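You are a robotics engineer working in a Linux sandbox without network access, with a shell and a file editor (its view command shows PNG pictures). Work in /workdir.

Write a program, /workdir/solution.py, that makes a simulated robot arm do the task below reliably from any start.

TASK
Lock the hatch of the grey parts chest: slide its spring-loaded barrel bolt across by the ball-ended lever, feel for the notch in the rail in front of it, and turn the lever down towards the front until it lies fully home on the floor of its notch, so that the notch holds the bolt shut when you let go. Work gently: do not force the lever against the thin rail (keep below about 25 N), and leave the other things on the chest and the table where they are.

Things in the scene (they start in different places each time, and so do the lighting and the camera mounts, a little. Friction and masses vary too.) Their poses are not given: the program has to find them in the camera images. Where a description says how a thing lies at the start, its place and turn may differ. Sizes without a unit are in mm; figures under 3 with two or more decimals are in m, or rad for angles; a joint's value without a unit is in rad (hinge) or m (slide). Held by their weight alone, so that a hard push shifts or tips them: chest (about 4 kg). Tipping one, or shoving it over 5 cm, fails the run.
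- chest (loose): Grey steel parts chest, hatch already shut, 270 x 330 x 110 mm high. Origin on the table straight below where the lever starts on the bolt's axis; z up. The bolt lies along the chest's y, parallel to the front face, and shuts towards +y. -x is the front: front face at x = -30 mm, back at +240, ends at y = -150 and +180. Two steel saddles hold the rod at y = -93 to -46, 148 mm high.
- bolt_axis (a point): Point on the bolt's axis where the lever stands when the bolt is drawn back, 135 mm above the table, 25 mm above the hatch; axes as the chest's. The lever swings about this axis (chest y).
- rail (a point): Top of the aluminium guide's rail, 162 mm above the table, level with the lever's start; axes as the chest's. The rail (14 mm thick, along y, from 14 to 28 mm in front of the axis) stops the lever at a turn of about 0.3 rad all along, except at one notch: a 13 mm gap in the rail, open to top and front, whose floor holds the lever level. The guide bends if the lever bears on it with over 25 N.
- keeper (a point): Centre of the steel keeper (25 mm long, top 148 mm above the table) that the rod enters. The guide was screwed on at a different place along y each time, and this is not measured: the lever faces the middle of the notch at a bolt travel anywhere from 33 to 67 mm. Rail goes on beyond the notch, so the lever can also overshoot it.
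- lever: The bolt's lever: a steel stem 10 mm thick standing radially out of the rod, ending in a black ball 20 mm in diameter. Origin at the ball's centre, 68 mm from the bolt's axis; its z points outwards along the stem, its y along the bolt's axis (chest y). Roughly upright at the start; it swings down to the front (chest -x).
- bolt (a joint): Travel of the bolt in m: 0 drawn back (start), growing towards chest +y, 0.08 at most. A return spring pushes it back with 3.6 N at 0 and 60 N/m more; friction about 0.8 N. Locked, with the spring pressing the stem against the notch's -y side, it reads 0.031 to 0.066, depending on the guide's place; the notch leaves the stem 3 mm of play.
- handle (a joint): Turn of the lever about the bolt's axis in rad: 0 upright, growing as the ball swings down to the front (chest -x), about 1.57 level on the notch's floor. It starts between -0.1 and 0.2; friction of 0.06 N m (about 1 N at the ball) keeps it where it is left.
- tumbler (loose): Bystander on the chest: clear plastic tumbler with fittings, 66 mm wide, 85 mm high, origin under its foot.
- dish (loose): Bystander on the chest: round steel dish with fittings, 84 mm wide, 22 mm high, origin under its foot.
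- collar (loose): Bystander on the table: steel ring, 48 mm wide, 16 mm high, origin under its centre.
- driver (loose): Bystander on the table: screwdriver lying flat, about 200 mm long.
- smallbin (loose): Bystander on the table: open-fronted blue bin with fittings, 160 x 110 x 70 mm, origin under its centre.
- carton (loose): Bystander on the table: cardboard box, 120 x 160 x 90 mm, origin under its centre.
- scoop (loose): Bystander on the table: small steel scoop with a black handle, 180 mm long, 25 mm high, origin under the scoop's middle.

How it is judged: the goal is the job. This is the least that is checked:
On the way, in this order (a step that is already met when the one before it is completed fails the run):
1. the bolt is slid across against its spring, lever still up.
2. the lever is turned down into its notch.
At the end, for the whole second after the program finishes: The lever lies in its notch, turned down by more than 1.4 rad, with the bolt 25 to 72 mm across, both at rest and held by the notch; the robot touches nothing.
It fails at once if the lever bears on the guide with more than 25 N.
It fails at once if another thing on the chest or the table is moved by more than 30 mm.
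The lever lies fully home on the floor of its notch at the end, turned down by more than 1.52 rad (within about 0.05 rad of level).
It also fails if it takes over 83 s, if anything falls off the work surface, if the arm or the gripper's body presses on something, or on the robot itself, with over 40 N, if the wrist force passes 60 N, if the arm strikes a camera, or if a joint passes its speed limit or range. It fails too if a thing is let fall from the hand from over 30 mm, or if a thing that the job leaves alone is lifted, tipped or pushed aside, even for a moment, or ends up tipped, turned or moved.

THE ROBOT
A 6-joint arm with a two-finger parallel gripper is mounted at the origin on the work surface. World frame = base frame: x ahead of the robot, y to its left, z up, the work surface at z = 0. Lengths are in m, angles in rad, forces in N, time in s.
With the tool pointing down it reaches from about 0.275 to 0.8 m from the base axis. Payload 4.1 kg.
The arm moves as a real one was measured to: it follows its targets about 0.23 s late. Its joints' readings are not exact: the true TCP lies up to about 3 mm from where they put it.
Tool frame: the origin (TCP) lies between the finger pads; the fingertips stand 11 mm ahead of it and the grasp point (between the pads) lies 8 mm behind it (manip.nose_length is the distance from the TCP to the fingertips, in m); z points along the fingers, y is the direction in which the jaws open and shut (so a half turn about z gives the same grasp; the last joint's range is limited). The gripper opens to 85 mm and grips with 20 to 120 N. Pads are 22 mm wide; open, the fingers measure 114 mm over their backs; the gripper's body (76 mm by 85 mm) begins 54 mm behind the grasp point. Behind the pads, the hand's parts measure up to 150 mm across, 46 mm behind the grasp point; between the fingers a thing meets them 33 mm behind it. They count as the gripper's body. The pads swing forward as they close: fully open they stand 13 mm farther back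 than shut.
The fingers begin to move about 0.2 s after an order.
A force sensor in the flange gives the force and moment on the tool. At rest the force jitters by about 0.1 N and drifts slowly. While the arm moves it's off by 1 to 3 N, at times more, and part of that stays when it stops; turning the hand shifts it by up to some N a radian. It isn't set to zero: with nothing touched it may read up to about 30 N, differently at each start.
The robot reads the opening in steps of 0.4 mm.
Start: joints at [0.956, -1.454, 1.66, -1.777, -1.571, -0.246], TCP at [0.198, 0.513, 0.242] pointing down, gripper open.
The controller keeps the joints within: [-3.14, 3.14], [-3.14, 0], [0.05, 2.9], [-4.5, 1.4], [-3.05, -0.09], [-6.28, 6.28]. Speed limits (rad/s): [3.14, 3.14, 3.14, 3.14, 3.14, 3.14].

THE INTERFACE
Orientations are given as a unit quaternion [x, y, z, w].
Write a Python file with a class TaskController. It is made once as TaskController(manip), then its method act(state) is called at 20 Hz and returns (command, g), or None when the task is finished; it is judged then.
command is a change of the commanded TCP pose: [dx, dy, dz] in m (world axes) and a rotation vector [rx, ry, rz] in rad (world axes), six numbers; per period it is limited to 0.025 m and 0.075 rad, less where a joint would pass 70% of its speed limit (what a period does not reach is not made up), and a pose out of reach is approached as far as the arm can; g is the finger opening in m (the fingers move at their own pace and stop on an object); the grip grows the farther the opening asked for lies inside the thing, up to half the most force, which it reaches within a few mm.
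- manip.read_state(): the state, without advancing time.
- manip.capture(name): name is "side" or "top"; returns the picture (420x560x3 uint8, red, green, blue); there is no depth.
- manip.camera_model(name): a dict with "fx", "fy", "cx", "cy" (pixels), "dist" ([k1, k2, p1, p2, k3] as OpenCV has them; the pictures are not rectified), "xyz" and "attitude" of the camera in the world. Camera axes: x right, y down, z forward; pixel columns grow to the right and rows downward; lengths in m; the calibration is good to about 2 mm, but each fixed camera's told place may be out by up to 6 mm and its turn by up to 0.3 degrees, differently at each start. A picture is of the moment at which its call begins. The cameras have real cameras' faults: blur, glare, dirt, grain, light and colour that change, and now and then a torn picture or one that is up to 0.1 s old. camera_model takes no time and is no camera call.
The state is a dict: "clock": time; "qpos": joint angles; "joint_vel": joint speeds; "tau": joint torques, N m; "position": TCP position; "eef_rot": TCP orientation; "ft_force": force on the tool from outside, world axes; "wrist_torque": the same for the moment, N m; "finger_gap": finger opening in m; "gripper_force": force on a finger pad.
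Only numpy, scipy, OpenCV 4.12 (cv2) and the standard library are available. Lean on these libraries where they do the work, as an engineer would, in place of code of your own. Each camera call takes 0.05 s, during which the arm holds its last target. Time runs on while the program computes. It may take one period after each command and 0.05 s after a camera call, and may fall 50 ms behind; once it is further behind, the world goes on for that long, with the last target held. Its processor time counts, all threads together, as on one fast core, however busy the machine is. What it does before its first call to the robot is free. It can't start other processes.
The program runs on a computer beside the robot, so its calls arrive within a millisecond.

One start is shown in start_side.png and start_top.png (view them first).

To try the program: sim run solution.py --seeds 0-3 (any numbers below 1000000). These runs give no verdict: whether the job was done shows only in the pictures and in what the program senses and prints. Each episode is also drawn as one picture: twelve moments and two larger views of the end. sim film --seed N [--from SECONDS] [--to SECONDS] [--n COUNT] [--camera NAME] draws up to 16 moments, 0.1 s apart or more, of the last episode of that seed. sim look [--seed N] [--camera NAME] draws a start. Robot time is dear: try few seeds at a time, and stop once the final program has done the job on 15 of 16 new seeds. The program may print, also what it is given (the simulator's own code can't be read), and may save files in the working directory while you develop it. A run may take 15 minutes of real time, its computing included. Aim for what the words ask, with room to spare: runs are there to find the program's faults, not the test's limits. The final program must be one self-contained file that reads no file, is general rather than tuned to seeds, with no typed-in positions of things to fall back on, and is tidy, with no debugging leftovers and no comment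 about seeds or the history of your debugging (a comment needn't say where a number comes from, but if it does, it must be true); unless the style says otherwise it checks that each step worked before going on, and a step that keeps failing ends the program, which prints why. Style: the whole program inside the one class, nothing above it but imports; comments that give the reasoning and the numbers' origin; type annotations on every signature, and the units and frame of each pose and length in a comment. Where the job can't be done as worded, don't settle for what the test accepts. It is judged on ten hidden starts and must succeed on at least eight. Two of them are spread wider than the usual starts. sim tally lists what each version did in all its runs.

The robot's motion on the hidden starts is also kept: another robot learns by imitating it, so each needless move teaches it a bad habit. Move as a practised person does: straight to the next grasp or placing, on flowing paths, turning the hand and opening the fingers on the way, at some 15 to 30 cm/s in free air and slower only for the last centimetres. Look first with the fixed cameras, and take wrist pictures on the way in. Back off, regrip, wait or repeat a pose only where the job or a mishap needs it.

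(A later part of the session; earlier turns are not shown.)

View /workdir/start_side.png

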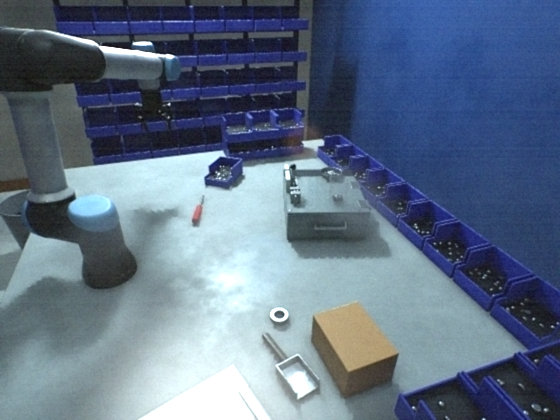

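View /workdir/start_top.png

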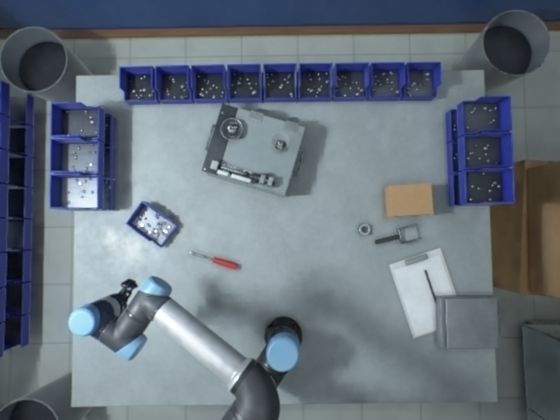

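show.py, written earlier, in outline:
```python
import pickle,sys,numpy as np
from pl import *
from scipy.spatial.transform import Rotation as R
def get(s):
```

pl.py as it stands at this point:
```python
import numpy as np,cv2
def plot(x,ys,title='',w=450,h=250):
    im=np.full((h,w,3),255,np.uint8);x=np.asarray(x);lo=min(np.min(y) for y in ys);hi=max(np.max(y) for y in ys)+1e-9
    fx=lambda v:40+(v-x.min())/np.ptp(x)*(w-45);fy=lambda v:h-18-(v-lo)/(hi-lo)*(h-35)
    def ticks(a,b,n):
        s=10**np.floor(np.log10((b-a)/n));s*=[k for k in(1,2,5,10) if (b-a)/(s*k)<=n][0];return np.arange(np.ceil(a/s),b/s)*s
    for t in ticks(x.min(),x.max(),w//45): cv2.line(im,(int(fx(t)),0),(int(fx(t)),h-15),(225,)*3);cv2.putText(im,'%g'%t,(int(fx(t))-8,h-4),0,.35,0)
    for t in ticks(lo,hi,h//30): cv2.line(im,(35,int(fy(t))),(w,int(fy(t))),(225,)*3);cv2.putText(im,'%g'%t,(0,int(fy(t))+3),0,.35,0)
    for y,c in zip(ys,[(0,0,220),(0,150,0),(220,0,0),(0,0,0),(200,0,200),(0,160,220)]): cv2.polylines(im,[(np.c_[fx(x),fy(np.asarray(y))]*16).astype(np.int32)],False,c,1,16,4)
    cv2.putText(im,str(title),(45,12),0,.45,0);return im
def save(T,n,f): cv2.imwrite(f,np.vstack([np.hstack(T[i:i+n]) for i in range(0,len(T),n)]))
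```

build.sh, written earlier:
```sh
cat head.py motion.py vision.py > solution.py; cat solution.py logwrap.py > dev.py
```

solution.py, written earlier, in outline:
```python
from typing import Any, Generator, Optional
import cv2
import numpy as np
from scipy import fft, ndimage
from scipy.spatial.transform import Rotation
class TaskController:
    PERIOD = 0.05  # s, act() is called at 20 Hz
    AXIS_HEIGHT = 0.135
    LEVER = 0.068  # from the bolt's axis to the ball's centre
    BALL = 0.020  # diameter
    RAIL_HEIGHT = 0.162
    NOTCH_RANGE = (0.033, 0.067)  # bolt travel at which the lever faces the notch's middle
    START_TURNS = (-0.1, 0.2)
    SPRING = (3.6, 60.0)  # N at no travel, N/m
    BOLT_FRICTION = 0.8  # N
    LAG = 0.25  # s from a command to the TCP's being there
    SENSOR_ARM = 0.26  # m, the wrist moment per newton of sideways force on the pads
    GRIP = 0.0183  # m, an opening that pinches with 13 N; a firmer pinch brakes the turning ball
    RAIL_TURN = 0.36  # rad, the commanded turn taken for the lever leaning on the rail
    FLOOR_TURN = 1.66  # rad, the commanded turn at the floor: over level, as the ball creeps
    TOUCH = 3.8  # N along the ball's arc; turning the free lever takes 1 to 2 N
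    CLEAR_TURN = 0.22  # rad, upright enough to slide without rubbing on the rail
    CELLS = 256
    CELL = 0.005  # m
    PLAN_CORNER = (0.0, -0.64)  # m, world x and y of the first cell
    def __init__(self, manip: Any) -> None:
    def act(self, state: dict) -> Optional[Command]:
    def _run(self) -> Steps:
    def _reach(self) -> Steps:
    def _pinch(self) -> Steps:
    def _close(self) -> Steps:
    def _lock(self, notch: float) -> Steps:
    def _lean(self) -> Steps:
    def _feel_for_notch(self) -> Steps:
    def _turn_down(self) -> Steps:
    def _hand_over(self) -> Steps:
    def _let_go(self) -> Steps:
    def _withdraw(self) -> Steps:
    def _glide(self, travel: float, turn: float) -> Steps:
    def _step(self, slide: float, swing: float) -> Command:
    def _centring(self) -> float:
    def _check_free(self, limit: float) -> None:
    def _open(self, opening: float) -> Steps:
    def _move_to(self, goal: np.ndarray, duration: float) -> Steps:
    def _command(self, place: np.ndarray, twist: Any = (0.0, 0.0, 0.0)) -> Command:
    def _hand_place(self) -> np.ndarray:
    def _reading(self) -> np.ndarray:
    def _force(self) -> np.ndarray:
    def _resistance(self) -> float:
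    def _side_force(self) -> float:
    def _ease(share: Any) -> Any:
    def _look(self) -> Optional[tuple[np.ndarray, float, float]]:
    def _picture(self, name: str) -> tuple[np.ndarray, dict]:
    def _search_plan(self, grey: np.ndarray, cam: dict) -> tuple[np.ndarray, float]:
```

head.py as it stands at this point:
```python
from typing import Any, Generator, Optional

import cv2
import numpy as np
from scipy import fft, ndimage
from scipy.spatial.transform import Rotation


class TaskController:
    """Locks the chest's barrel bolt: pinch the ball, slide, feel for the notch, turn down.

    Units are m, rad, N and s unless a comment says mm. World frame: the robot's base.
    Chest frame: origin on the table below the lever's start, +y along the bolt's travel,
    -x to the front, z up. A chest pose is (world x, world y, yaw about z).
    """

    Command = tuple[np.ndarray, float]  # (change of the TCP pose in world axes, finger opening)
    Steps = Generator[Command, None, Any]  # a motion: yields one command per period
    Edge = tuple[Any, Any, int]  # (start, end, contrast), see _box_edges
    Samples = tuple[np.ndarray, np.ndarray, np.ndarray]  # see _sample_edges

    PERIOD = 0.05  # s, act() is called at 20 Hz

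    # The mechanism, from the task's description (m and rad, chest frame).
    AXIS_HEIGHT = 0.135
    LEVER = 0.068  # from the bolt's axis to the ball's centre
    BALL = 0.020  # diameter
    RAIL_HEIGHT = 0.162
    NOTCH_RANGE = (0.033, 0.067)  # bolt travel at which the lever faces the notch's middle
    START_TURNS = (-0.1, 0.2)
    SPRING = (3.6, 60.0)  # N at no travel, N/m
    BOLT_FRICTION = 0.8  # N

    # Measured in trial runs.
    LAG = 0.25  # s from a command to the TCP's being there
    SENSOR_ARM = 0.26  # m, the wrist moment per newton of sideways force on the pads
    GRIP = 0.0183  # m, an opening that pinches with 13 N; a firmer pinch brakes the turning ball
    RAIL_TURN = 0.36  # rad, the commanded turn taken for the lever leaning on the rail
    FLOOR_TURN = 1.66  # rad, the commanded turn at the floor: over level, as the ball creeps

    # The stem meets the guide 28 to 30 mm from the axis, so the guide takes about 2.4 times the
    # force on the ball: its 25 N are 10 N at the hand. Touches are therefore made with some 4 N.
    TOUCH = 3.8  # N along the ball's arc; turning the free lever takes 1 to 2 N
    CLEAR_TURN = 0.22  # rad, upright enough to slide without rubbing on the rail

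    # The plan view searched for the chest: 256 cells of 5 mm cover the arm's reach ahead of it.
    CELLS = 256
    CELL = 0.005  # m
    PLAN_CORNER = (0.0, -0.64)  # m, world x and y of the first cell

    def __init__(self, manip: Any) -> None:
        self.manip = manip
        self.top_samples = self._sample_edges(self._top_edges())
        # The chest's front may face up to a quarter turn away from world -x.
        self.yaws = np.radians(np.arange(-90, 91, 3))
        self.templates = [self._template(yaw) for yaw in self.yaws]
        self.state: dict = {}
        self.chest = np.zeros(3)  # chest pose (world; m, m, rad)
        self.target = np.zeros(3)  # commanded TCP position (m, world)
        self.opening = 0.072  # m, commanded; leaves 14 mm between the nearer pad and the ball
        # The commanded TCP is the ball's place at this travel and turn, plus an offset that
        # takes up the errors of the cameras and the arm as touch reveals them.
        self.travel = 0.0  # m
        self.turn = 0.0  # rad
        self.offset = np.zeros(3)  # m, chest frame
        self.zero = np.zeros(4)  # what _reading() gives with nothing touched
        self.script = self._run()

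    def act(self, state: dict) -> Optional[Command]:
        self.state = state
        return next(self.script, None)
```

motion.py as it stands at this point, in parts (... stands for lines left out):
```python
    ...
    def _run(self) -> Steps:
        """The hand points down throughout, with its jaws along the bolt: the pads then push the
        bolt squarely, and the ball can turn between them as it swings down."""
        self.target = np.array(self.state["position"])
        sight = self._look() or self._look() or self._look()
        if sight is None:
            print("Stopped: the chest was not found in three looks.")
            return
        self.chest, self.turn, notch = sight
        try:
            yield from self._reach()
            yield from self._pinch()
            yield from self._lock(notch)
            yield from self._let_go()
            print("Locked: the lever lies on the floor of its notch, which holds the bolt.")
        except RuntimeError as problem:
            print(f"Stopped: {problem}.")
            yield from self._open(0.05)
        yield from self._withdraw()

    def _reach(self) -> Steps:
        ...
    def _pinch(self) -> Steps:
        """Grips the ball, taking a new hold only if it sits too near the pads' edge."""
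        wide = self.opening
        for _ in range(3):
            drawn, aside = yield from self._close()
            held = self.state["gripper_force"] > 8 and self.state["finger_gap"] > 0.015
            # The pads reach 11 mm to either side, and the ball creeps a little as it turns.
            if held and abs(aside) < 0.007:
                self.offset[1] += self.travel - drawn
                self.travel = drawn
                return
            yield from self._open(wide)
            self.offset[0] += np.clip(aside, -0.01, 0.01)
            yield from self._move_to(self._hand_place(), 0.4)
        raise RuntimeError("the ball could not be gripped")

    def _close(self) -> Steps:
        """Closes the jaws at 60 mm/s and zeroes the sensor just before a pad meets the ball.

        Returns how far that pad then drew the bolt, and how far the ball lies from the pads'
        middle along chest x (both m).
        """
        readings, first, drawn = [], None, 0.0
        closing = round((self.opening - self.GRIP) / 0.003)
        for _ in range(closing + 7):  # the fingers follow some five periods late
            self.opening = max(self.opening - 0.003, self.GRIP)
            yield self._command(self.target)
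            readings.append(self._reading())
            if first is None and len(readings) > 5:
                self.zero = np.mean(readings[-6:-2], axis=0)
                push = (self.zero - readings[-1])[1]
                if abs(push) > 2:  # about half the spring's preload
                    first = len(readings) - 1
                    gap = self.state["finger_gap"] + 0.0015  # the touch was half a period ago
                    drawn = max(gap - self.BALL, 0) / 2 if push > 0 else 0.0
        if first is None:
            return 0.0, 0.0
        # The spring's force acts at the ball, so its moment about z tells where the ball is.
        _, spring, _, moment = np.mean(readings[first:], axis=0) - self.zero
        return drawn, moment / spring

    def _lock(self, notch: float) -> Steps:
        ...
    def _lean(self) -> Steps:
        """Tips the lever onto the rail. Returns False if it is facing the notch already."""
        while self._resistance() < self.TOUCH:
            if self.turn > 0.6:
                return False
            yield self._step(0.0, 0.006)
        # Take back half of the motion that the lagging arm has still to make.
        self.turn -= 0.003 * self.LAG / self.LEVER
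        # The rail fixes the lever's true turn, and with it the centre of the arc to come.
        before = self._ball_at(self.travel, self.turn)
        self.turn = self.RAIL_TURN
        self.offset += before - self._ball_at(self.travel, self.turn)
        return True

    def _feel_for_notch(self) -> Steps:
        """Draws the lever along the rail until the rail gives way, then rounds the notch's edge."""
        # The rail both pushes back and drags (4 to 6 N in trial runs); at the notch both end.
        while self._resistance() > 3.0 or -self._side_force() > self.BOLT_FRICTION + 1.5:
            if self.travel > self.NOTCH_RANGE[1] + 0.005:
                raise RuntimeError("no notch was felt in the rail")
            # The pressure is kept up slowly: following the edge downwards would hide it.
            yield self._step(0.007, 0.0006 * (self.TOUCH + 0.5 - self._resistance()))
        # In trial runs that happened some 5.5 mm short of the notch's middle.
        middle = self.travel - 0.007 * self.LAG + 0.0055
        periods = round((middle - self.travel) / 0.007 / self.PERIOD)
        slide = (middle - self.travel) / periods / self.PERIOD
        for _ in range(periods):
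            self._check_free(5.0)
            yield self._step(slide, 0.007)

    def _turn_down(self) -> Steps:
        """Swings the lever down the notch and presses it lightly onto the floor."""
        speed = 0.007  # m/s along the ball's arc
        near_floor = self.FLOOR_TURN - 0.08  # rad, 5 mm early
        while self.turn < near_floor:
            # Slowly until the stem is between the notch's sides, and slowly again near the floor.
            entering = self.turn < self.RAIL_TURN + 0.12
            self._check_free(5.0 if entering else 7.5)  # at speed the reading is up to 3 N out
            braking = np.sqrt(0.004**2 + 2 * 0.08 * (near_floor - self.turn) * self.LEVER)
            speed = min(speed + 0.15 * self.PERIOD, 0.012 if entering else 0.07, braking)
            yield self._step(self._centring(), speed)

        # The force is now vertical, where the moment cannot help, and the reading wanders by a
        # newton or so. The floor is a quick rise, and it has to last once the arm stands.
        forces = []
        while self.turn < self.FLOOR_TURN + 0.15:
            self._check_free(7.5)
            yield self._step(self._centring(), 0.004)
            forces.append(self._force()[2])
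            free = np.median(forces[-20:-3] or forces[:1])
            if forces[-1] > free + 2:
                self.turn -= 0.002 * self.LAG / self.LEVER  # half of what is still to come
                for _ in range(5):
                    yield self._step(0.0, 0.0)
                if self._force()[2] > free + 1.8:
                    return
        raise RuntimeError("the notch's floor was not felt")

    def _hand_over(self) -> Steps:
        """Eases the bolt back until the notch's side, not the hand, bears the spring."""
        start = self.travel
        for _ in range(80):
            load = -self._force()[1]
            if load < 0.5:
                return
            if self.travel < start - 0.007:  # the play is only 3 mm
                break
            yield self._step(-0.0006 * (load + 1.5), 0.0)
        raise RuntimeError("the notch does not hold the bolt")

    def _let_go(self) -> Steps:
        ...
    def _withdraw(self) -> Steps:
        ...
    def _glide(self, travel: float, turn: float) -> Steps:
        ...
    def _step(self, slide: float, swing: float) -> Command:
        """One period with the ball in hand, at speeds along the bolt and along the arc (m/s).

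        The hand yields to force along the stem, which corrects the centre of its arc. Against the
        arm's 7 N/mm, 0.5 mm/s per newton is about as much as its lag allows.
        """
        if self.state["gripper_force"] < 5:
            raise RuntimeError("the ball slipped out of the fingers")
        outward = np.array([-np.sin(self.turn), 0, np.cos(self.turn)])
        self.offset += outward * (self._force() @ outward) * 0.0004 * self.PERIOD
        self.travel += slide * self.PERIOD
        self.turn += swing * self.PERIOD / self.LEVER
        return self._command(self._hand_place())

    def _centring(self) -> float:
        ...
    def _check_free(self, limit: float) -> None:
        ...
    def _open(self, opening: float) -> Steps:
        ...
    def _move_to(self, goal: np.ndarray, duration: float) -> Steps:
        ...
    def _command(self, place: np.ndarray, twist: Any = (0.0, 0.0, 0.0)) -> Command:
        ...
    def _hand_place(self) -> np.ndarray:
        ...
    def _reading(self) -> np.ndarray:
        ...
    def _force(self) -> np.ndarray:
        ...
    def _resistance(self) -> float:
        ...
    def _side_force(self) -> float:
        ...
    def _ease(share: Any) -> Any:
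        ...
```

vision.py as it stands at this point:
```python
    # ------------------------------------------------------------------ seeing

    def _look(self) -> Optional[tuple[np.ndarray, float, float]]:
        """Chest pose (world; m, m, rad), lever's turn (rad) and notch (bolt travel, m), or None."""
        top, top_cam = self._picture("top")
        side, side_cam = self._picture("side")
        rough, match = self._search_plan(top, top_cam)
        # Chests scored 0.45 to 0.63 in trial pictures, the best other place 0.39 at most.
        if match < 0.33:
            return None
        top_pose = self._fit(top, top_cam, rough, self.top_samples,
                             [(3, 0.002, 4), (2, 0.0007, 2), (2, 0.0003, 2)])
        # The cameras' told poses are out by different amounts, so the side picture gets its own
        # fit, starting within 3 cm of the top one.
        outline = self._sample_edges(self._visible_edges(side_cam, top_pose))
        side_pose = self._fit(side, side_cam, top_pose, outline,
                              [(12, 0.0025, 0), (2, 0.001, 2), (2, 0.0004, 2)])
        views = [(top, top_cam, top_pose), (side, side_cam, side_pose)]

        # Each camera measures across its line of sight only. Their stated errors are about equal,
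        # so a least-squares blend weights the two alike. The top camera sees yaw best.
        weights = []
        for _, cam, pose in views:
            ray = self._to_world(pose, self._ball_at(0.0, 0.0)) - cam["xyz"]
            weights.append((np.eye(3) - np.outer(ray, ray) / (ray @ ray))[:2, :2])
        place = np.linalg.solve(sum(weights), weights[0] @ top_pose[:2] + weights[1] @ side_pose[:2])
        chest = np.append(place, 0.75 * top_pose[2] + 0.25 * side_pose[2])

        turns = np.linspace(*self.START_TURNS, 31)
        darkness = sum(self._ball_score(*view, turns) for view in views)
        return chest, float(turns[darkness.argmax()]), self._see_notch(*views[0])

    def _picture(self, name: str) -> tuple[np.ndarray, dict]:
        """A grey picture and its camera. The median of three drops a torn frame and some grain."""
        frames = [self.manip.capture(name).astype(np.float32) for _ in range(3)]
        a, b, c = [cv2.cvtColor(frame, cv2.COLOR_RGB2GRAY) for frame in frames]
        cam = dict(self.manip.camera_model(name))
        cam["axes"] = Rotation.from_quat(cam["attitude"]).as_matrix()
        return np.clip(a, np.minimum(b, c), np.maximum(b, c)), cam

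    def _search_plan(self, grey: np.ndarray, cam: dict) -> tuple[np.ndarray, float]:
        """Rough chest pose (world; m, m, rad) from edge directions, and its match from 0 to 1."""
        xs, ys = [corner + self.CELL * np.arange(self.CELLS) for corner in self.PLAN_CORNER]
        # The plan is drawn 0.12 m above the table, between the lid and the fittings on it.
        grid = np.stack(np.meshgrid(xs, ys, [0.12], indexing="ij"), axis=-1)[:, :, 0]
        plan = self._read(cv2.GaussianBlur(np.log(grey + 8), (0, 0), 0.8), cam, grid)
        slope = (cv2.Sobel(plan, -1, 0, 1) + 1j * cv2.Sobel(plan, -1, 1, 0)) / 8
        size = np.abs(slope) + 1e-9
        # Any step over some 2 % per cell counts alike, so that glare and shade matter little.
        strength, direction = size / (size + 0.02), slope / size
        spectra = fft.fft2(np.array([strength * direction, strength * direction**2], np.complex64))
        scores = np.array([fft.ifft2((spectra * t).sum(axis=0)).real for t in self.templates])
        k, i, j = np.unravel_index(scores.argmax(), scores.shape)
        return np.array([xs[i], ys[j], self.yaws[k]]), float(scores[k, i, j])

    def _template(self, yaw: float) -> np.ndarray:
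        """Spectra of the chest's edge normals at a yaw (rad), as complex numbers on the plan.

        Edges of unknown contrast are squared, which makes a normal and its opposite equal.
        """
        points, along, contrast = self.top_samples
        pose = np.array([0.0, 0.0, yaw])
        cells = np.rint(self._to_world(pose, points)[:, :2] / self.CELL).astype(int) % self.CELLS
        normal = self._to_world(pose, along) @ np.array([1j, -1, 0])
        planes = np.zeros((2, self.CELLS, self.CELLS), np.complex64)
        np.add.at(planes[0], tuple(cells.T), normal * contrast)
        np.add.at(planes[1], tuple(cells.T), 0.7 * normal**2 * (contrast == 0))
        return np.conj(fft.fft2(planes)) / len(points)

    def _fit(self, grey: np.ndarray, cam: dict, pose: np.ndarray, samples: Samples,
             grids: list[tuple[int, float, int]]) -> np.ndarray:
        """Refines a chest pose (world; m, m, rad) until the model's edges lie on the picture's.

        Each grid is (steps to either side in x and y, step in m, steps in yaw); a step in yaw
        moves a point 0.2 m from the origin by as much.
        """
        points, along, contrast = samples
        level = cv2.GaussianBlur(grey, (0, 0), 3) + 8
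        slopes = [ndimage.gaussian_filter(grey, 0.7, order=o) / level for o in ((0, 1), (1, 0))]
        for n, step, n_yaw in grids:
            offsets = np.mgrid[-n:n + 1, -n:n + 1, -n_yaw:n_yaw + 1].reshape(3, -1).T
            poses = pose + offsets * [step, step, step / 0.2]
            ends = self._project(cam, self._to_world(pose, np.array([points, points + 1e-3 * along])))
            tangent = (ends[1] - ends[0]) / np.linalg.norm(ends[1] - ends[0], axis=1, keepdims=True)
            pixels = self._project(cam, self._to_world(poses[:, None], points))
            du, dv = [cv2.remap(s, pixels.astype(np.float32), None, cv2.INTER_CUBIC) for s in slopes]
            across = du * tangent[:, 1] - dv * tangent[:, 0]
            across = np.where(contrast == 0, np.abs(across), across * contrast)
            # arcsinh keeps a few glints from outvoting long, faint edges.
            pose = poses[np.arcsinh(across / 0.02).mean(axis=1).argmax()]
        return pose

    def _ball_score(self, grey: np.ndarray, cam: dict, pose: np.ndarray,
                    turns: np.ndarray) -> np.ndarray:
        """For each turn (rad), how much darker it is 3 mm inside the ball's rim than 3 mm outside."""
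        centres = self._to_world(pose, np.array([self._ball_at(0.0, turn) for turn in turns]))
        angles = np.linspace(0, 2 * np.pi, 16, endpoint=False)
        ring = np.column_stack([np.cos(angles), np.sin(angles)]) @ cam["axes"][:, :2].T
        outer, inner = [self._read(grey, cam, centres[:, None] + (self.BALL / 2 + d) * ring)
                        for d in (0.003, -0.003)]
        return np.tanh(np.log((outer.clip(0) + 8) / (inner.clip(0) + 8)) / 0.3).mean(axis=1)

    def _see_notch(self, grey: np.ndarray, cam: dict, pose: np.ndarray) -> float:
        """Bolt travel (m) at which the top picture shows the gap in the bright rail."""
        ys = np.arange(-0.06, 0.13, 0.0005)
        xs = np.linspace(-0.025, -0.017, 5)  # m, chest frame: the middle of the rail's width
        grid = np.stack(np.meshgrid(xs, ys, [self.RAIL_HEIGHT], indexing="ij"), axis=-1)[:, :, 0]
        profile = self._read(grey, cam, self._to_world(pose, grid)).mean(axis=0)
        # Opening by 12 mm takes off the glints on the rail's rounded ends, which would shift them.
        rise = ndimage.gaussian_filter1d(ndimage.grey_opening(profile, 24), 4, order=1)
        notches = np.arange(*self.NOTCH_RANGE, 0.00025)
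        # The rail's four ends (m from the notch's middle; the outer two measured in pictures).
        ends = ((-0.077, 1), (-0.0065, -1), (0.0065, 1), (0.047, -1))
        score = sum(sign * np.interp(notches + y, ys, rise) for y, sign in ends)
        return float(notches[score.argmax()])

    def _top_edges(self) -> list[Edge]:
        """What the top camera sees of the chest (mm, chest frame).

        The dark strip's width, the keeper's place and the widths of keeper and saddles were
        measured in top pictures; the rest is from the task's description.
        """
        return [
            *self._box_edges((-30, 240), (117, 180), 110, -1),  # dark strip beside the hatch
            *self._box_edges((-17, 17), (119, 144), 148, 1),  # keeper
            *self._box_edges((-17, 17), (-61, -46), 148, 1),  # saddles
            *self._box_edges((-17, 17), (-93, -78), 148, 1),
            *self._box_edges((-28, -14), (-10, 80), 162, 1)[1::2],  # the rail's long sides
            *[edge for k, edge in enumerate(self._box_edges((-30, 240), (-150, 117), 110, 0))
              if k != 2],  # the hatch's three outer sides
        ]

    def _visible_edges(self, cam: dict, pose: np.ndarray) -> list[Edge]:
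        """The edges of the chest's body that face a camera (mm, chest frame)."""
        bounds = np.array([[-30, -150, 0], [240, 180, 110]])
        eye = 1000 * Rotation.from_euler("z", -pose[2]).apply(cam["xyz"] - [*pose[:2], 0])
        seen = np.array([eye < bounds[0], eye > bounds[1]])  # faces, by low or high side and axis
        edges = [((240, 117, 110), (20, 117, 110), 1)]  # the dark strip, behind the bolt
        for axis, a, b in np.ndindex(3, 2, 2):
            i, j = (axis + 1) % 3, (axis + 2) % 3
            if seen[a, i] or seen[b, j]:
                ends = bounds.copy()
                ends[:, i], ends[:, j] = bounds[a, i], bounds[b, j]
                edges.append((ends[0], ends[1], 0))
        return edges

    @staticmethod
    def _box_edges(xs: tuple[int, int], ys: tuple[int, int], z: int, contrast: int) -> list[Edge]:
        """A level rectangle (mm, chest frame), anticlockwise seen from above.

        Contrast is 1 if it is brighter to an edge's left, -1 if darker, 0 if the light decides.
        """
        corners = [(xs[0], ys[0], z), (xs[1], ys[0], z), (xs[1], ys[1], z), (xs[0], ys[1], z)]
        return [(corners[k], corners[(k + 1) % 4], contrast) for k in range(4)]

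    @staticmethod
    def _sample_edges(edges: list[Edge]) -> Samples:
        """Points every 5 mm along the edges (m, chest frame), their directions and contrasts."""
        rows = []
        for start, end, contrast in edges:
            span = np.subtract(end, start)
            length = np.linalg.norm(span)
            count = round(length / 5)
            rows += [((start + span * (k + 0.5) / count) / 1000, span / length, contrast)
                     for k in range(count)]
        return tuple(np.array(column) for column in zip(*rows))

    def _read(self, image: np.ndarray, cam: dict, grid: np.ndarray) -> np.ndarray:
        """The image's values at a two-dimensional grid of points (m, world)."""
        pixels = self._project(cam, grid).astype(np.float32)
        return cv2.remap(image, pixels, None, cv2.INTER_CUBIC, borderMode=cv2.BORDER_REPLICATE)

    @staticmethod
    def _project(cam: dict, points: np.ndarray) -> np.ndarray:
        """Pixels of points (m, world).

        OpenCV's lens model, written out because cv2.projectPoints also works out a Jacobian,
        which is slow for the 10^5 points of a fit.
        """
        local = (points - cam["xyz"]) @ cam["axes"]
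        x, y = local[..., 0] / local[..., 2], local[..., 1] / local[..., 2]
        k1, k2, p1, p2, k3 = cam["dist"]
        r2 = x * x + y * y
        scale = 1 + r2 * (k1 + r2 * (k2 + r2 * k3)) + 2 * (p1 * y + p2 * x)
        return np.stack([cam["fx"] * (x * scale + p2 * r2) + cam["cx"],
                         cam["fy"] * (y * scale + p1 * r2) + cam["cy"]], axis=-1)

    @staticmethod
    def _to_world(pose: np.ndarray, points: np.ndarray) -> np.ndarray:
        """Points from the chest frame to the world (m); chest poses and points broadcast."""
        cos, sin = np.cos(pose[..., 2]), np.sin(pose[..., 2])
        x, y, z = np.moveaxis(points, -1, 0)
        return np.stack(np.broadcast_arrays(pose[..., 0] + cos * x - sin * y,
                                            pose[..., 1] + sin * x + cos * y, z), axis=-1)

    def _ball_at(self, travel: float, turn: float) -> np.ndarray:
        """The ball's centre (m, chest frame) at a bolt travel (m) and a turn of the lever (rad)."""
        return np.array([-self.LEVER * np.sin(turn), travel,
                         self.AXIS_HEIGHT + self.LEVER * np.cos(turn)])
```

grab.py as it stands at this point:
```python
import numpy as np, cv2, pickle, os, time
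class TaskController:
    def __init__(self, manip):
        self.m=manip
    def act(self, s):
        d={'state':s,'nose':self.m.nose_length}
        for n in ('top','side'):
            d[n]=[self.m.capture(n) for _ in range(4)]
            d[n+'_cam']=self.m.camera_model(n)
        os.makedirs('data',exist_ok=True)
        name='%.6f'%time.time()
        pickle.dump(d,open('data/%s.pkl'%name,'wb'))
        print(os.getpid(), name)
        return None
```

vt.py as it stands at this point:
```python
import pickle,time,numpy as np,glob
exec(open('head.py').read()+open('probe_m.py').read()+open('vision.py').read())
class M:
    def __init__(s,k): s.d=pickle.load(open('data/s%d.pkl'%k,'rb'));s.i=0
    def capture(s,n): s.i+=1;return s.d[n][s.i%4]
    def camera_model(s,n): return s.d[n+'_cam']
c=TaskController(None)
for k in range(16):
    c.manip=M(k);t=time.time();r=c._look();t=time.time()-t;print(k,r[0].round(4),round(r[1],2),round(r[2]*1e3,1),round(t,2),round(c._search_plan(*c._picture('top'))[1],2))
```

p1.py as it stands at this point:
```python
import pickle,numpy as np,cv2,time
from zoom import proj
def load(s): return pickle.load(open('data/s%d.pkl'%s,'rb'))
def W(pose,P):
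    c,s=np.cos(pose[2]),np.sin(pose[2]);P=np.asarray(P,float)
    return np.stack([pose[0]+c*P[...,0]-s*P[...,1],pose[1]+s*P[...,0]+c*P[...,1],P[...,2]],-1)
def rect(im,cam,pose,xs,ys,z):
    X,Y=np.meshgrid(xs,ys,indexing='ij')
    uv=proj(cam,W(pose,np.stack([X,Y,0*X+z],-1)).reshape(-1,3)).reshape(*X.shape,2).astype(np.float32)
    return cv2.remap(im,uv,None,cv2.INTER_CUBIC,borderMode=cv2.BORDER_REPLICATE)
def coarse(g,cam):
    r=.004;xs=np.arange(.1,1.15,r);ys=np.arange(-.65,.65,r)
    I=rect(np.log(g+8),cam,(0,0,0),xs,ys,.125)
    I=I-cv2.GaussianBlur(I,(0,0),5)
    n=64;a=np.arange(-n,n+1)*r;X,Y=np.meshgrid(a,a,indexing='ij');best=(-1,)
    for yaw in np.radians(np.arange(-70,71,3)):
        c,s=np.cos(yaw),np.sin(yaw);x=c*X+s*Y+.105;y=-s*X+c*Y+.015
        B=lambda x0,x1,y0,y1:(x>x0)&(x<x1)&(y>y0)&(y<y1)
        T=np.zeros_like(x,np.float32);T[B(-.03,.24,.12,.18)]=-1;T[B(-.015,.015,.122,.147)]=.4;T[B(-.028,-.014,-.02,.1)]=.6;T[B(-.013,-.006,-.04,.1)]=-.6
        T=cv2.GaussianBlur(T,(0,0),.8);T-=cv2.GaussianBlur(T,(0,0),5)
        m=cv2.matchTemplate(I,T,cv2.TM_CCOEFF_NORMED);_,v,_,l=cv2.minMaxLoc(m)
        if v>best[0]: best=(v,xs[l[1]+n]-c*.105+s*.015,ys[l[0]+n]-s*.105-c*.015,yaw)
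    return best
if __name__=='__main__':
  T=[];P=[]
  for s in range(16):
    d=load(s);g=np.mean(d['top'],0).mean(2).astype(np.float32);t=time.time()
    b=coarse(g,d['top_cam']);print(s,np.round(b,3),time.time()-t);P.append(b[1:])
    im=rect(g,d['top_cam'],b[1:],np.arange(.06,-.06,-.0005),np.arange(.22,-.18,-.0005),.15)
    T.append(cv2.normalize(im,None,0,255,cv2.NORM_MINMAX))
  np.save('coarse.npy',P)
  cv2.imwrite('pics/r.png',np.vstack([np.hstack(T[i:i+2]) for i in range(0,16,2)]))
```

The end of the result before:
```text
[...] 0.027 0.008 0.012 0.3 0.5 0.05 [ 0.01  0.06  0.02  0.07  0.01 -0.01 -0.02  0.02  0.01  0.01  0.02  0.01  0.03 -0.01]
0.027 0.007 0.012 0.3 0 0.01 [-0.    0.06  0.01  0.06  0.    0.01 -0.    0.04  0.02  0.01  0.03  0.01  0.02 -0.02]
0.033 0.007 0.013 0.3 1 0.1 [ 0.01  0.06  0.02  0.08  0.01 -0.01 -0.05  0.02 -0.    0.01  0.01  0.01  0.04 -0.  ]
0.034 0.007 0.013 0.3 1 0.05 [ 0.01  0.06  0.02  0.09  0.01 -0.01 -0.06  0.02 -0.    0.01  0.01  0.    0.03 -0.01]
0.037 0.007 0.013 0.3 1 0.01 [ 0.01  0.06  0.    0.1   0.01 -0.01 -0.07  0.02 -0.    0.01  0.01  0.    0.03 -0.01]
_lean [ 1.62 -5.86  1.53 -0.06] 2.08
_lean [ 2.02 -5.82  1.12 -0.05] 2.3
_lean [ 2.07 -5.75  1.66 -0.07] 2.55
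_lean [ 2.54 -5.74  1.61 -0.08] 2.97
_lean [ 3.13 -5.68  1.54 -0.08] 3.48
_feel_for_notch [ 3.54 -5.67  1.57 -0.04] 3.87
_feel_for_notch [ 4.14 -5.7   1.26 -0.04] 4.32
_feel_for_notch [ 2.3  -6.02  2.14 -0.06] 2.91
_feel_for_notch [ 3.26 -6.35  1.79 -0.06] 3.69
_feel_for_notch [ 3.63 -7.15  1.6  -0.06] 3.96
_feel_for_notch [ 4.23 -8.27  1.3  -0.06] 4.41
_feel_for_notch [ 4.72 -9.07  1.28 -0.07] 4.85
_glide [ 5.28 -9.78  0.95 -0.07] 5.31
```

```bash
cd /workdir; python3 - <<'E'
def rep(t,a,b):
    assert t.count(a)==1,a
    return t.replace(a,b)
t=open('head.py').read()
t=rep(t,"        self.opening = 0.072  # m, commanded; leaves 14 mm between the nearer pad and the ball\n","        self.opening = self.WIDE  # m, commanded\n")
t=rep(t,"        self.offset = np.zeros(3)  # m, chest frame\n","""        # It starts 3 mm to the back: in trial runs the ball lay 2 mm behind the pads' middle on
        # average, and crept about 3 mm further that way as it turned.
        self.offset = np.array([0.003, 0.0, 0.0])  # m, chest frame
""")
t=rep(t,"rubbing on the rail\n","rubbing on the rail\n    WIDE = 0.072  # m, the opening on the way in: 14 mm between the nearer pad and the ball\n")
open('head.py','w').write(t)
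t=open('motion.py').read()
t=rep(t,"            yield from self._open(0.05)\n","            yield from self._open(self.WIDE)\n")
t=rep(t,"        wide = self.opening\n","");t=rep(t,"self._open(wide)","self._open(self.WIDE)")
t=rep(t,"""and the ball creeps a little as it turns.
            if held and abs(aside) < 0.007:""","""and the ball will creep towards +x.
            if held and -0.009 < aside < 0.0075:""")
t=rep(t,"            return 0.0, 0.0\n",'            raise RuntimeError("the fingers closed without meeting the ball")\n')
t=rep(t,"""with it the centre of the arc to come.
        before = self._ball_at(self.travel, self.turn)
        self.turn = self.RAIL_TURN
""","""with it the centre of the arc to come. A late
        # touch may have been on the notch's edge, lower down, so it is only partly believed.
        before = self._ball_at(self.travel, self.turn)
        self.turn = max(self.RAIL_TURN, self.turn - 0.05)
""")
a=t.index("        # The rail both pushes");b=t.index("        # In trial runs that happened")
t=t[:a]+'''        start, quiet = self.travel, 0
        while quiet < 2:  # a twitch of the ball in the pads can fake one quiet reading
            if self.travel > self.NOTCH_RANGE[1] + 0.005:
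                raise RuntimeError("no notch was felt in the rail")
            self._check_free(7.0)
            # The pressure is kept up slowly: following the edge downwards would hide it.
            yield self._step(0.007, 0.0006 * (self.TOUCH + 0.5 - self._resistance()))
            # The rail pushes back, and drags (4 to 6 N in trial runs) once the first 2.5 mm have
            # set the lever sliding. At the notch both end.
            free = self._resistance() < 3.0 and -self._side_force() < self.BOLT_FRICTION + 1.5
            quiet = quiet + 1 if free and self.travel > start + 0.0025 else 0
'''+t[b:]
a=t.index("        middle = self.travel - 0.007");b=t.index("    def _turn_down")
t=t[:a]+'''        periods = round((0.0055 / 0.007 - self.LAG) / self.PERIOD)
        for _ in range(periods):
            self._check_free(5.0)
            yield self._step(0.007, 0.007)

'''+t[b:]
t=rep(t,"-0.0006 * (load + 1.5)","-0.0005 * (load + 3.5)")
t=rep(t,"0.5 mm/s per newton is about as much as its lag allows","0.4 mm/s per newton is about as much as its lag allows")
open('motion.py','w').write(t)
t=open('vision.py').read()
t=rep(t,"        darkness = sum(self._ball_score(*view, turns) for view in views)\n","        # The side camera counts half, as it often sees the ball against the dark strip.\n        darkness = self._ball_score(*views[0], turns) + 0.5 * self._ball_score(*views[1], turns)\n")
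t=rep(t,"/ 0.3).mean","/ 0.8).mean")
open('vision.py','w').write(t)
E
bash build.sh
cat > endchk.py <<'E'
import sys,numpy as np,cv2
from show import get
from pl import save
from solution import TaskController as T
c=T(None);TT=[]
for s in sys.argv[1:]:
    d=get(s);(_,top,tc),(_,side,sc)=d['pics'][:2];end=d['pics'][-1][1]
    ch=d['sight'][0];E=c._sample_edges(c._visible_edges(sc,ch))
    q=c._fit(side,sc,ch,E,[(12,.0025,0),(2,.001,2),(2,.0004,2)]);q2=c._fit(end,sc,q,E,[(3,.001,2),(2,.0004,2)])
    y=d['travel'][-1];th=np.linspace(1.2,1.9,71)
    C=c._to_world(q,np.array([c._ball_at(y,t) for t in th]));a=np.arange(16)*np.pi/8;ring=np.c_[np.cos(a),np.sin(a)]@sc['axes'][:,:2].T
    o,i=[c._read(end,sc,C[:,None]+r*ring).clip(0)+8 for r in(.013,.007)];b=np.log(o/i).mean(1)
    print(s,'turn %.2f score %.2f travel %.1f'%(th[b.argmax()],b.max(),y*1e3),'chest moved',((q2-q)*1e3).round(1))
    u=c._project(sc,c._to_world(q,c._ball_at(y,1.571)));o=u.astype(int)-[16,20]
    im=cv2.resize(np.sqrt(end[o[1]:o[1]+40,o[0]:o[0]+50]/255)*255,None,fx=7,fy=7,interpolation=cv2.INTER_CUBIC).clip(0,255).astype(np.uint8);im=cv2.cvtColor(im,8)
    cv2.circle(im,tuple(((u-o+.5)*7).astype(int)),22,(0,0,255),1);cv2.putText(im,s,(5,20),0,.6,(0,200,0));TT.append(im)
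while len(TT)%5: TT.append(TT[0]*0)
save(TT,5,'pics/e.png')
E
python3 endchk.py 0 1 2 3 4 5 6 7 8 9 10 11 12 13
sim run grab.py --seeds 100-131 > grab.log; python3 - <<'E'
import re,os,pickle,numpy as np
for s,n in re.findall(r'seed (\d+):.*?printed:\s+\d+ ([\d.]+)',open('grab.log').read(),re.S): os.rename('data/%s.pkl'%n,'data/s%s.pkl'%s)
E
cat > vt.py <<'E'
import pickle,numpy as np,cv2
from solution import TaskController as T
from pl import save
class M:
    def __init__(s,k): s.d=pickle.load(open('data/s%d.pkl'%k,'rb'));s.i=0
    def capture(s,n): s.i+=1;return s.d[n][s.i%4]
    def camera_model(s,n): return s.d[n+'_cam']
class D(T):
    def _fit(s,g,cam,*a): r=T._fit(s,g,cam,*a);s.v.append((g,cam,r));return r
c=D(None);TT=[];DD=[]
for k in range(100,132):
    c.manip=M(k);c.v=[];r=c._look();(g,tc,p),(g2,sc,q)=c.v;d=sc['xyz'][:2]-q[:2];d/=np.linalg.norm(d);e=(q-p)[:2];DD.append([e@[-d[1],d[0]],e@d,q[2]-p[2]])
    print(k,r[0].round(3),round(r[1],2),round(r[2]*1e3,1),round(c._search_plan(g,tc)[1],2),(np.array(DD[-1])*1e3).round(0))
    for im,cam,pose,P,rad in((g,tc,p,[c._ball_at(0,r[1]),[-.021,r[2],.162]],[13,3]),(g2,sc,q,[c._ball_at(0,r[1]),[-.03,-.15,.11]],[14,3])):
        u=c._project(cam,c._to_world(pose,np.array(P)));o=u[0].astype(int)-([30,28] if im is g else [22,14]);x=im[o[1]:o[1]+56,o[0]:o[0]+56]
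        x=cv2.cvtColor(cv2.normalize(cv2.resize(np.sqrt(x),None,fx=4,fy=4,interpolation=cv2.INTER_CUBIC),None,0,255,32).astype(np.uint8),8)
        for w,ra in zip(u,rad): cv2.circle(x,tuple(((w-o+.5)*4).astype(int)),ra,(0,0,255),1)
        cv2.putText(x,str(k),(3,14),0,.5,(0,200,0));TT.append(x)
save(TT,8,'pics/r.png');print(np.mean(DD,0),np.std(DD,0))
E
python3 vt.py
```

View /workdir/pics/e.png

View /workdir/pics/r.png

```text
0 turn 1.61 score 1.08 travel 59.0 chest moved [0. 0. 0.]
1 turn 1.31 score 0.67 travel 42.0 chest moved [ 0.   0.4 -2. ]
2 turn 1.65 score 0.99 travel 45.7 chest moved [ 0.4  0.2 -1. ]
3 turn 1.66 score 1.17 travel 45.5 chest moved [-1.   0.6 -3. ]
4 turn 1.65 score 1.19 travel 45.6 chest moved [-0.6 -0.6  5. ]
5 turn 1.52 score 1.02 travel 45.3 chest moved [-0.4 -1.   2. ]
6 turn 1.63 score 1.59 travel 33.0 chest moved [ 1.6  0.  10. ]
7 turn 1.63 score 0.50 travel 40.1 chest moved [ 0.   0.4 -2. ]
8 turn 1.71 score 0.35 travel 37.3 chest moved [-0.6  0.2  0. ]
9 turn 1.63 score 0.61 travel 31.1 chest moved [ 0.4 -0.4  4. ]
10 turn 1.57 score 1.35 travel 50.7 chest moved [ 0.4  0.  -2. ]
11 turn 1.54 score 0.36 travel 53.8 chest moved [ 1.4  1.4 -5. ]
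12 turn 1.56 score 1.45 travel 34.7 chest moved [ 0.   0.4 -2. ]
13 turn 1.61 score 1.09 travel 33.7 chest moved [ 0.4  0.  -3. ]
100 [ 0.494  0.046 -0.077] 0.09 55.5 0.65 [-2. -0.  0.]
101 [ 0.593 -0.164 -0.075] -0.09 50.5 0.59 [-3.  5. -3.]
102 [ 0.595 -0.061 -0.598] 0.08 61.0 0.6 [-0. 18. -2.]
103 [0.544 0.026 0.163] 0.15 49.5 0.56 [-3. -2. 10.]
104 [ 0.565 -0.08  -0.025] 0.14 60.0 0.58 [-0.  3. -7.]
105 [ 0.597 -0.011 -0.041] -0.01 41.0 0.55 [-1. 15. -5.]
106 [ 0.601 -0.101 -0.18 ] -0.07 66.8 0.58 [  2.   1. -10.]
107 [ 0.571 -0.03   0.177] 0.03 42.5 0.6 [-10.   0.   0.]
108 [ 0.546  0.037 -0.409] -0.04 49.0 0.63 [  7. -16. -14.]
109 [ 0.59  -0.006 -0.221] -0.04 60.0 0.59 [ -4. -16.  -8.]
110 [ 0.53  -0.122  0.244] 0.1 38.5 0.55 [16. -6.  0.]
111 [ 0.615 -0.183  0.354] 0.05 40.0 0.59 [  1. -13.  -2.]
112 [0.506 0.078 0.22 ] 0.15 66.8 0.58 [ 3. 13. -8.]
113 [ 0.54  -0.081 -0.127] -0.06 45.5 0.59 [-8.  7.  1.]
114 [ 0.461 -0.03  -0.124] -0.05 53.0 0.64 [  4. -15.   2.]
115 [ 0.5    0.013 -0.055] -0.09 51.5 0.55 [5. 5. 0.]
116 [0.565 0.064 0.065] 0.18 66.5 0.47 [ 7. -3. -3.]
117 [ 0.551 -0.029 -0.294] 0.18 34.5 0.57 [ 12.   2. -14.]
118 [ 0.599 -0.074 -0.031] 0.01 59.5 0.56 [10. -5. -3.]
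119 [ 0.517 -0.023 -0.155] 0.07 38.5 0.66 [  3.  -3. -12.]
120 [ 0.518 -0.229  0.104] -0.02 46.5 0.56 [-10.   5.   5.]
121 [ 0.592 -0.068  0.561] 0.07 66.8 0.59 [  1. -12.  12.]
122 [ 0.577 -0.168 -0.646] -0.04 56.0 0.57 [14. -3. -5.]
123 [ 0.511 -0.186 -0.475] -0.04 63.0 0.55 [0. 8. 2.]
124 [ 0.658 -0.019 -0.112] -0.03 66.8 0.55 [-13.   5.   2.]
125 [ 0.549 -0.148 -0.232] 0.13 42.5 0.54 [ 3. -1.  3.]
126 [0.579 0.042 0.014] 0.06 38.0 0.63 [-5. -5. -8.]
127 [ 0.625 -0.109  0.379] 0.06 66.0 0.49 [ 1. -2. -8.]
128 [ 0.486  0.077 -0.281] 0.09 62.5 0.62 [-7.  7. 12.]
129 [ 0.56  -0.164  0.165] 0.11 36.5 0.57 [ 2.  8. -7.]
130 [ 0.626 -0.216 -0.333] -0.08 57.0 0.56 [ 4. 12. -2.]
131 [ 0.627  0.049 -0.14 ] -0.08 60.0 0.5 [ 6. -0. 10.]
[ 0.00110119  0.00033872 -0.0019375 ] [0.00665697 0.00866139 0.00683254]
```

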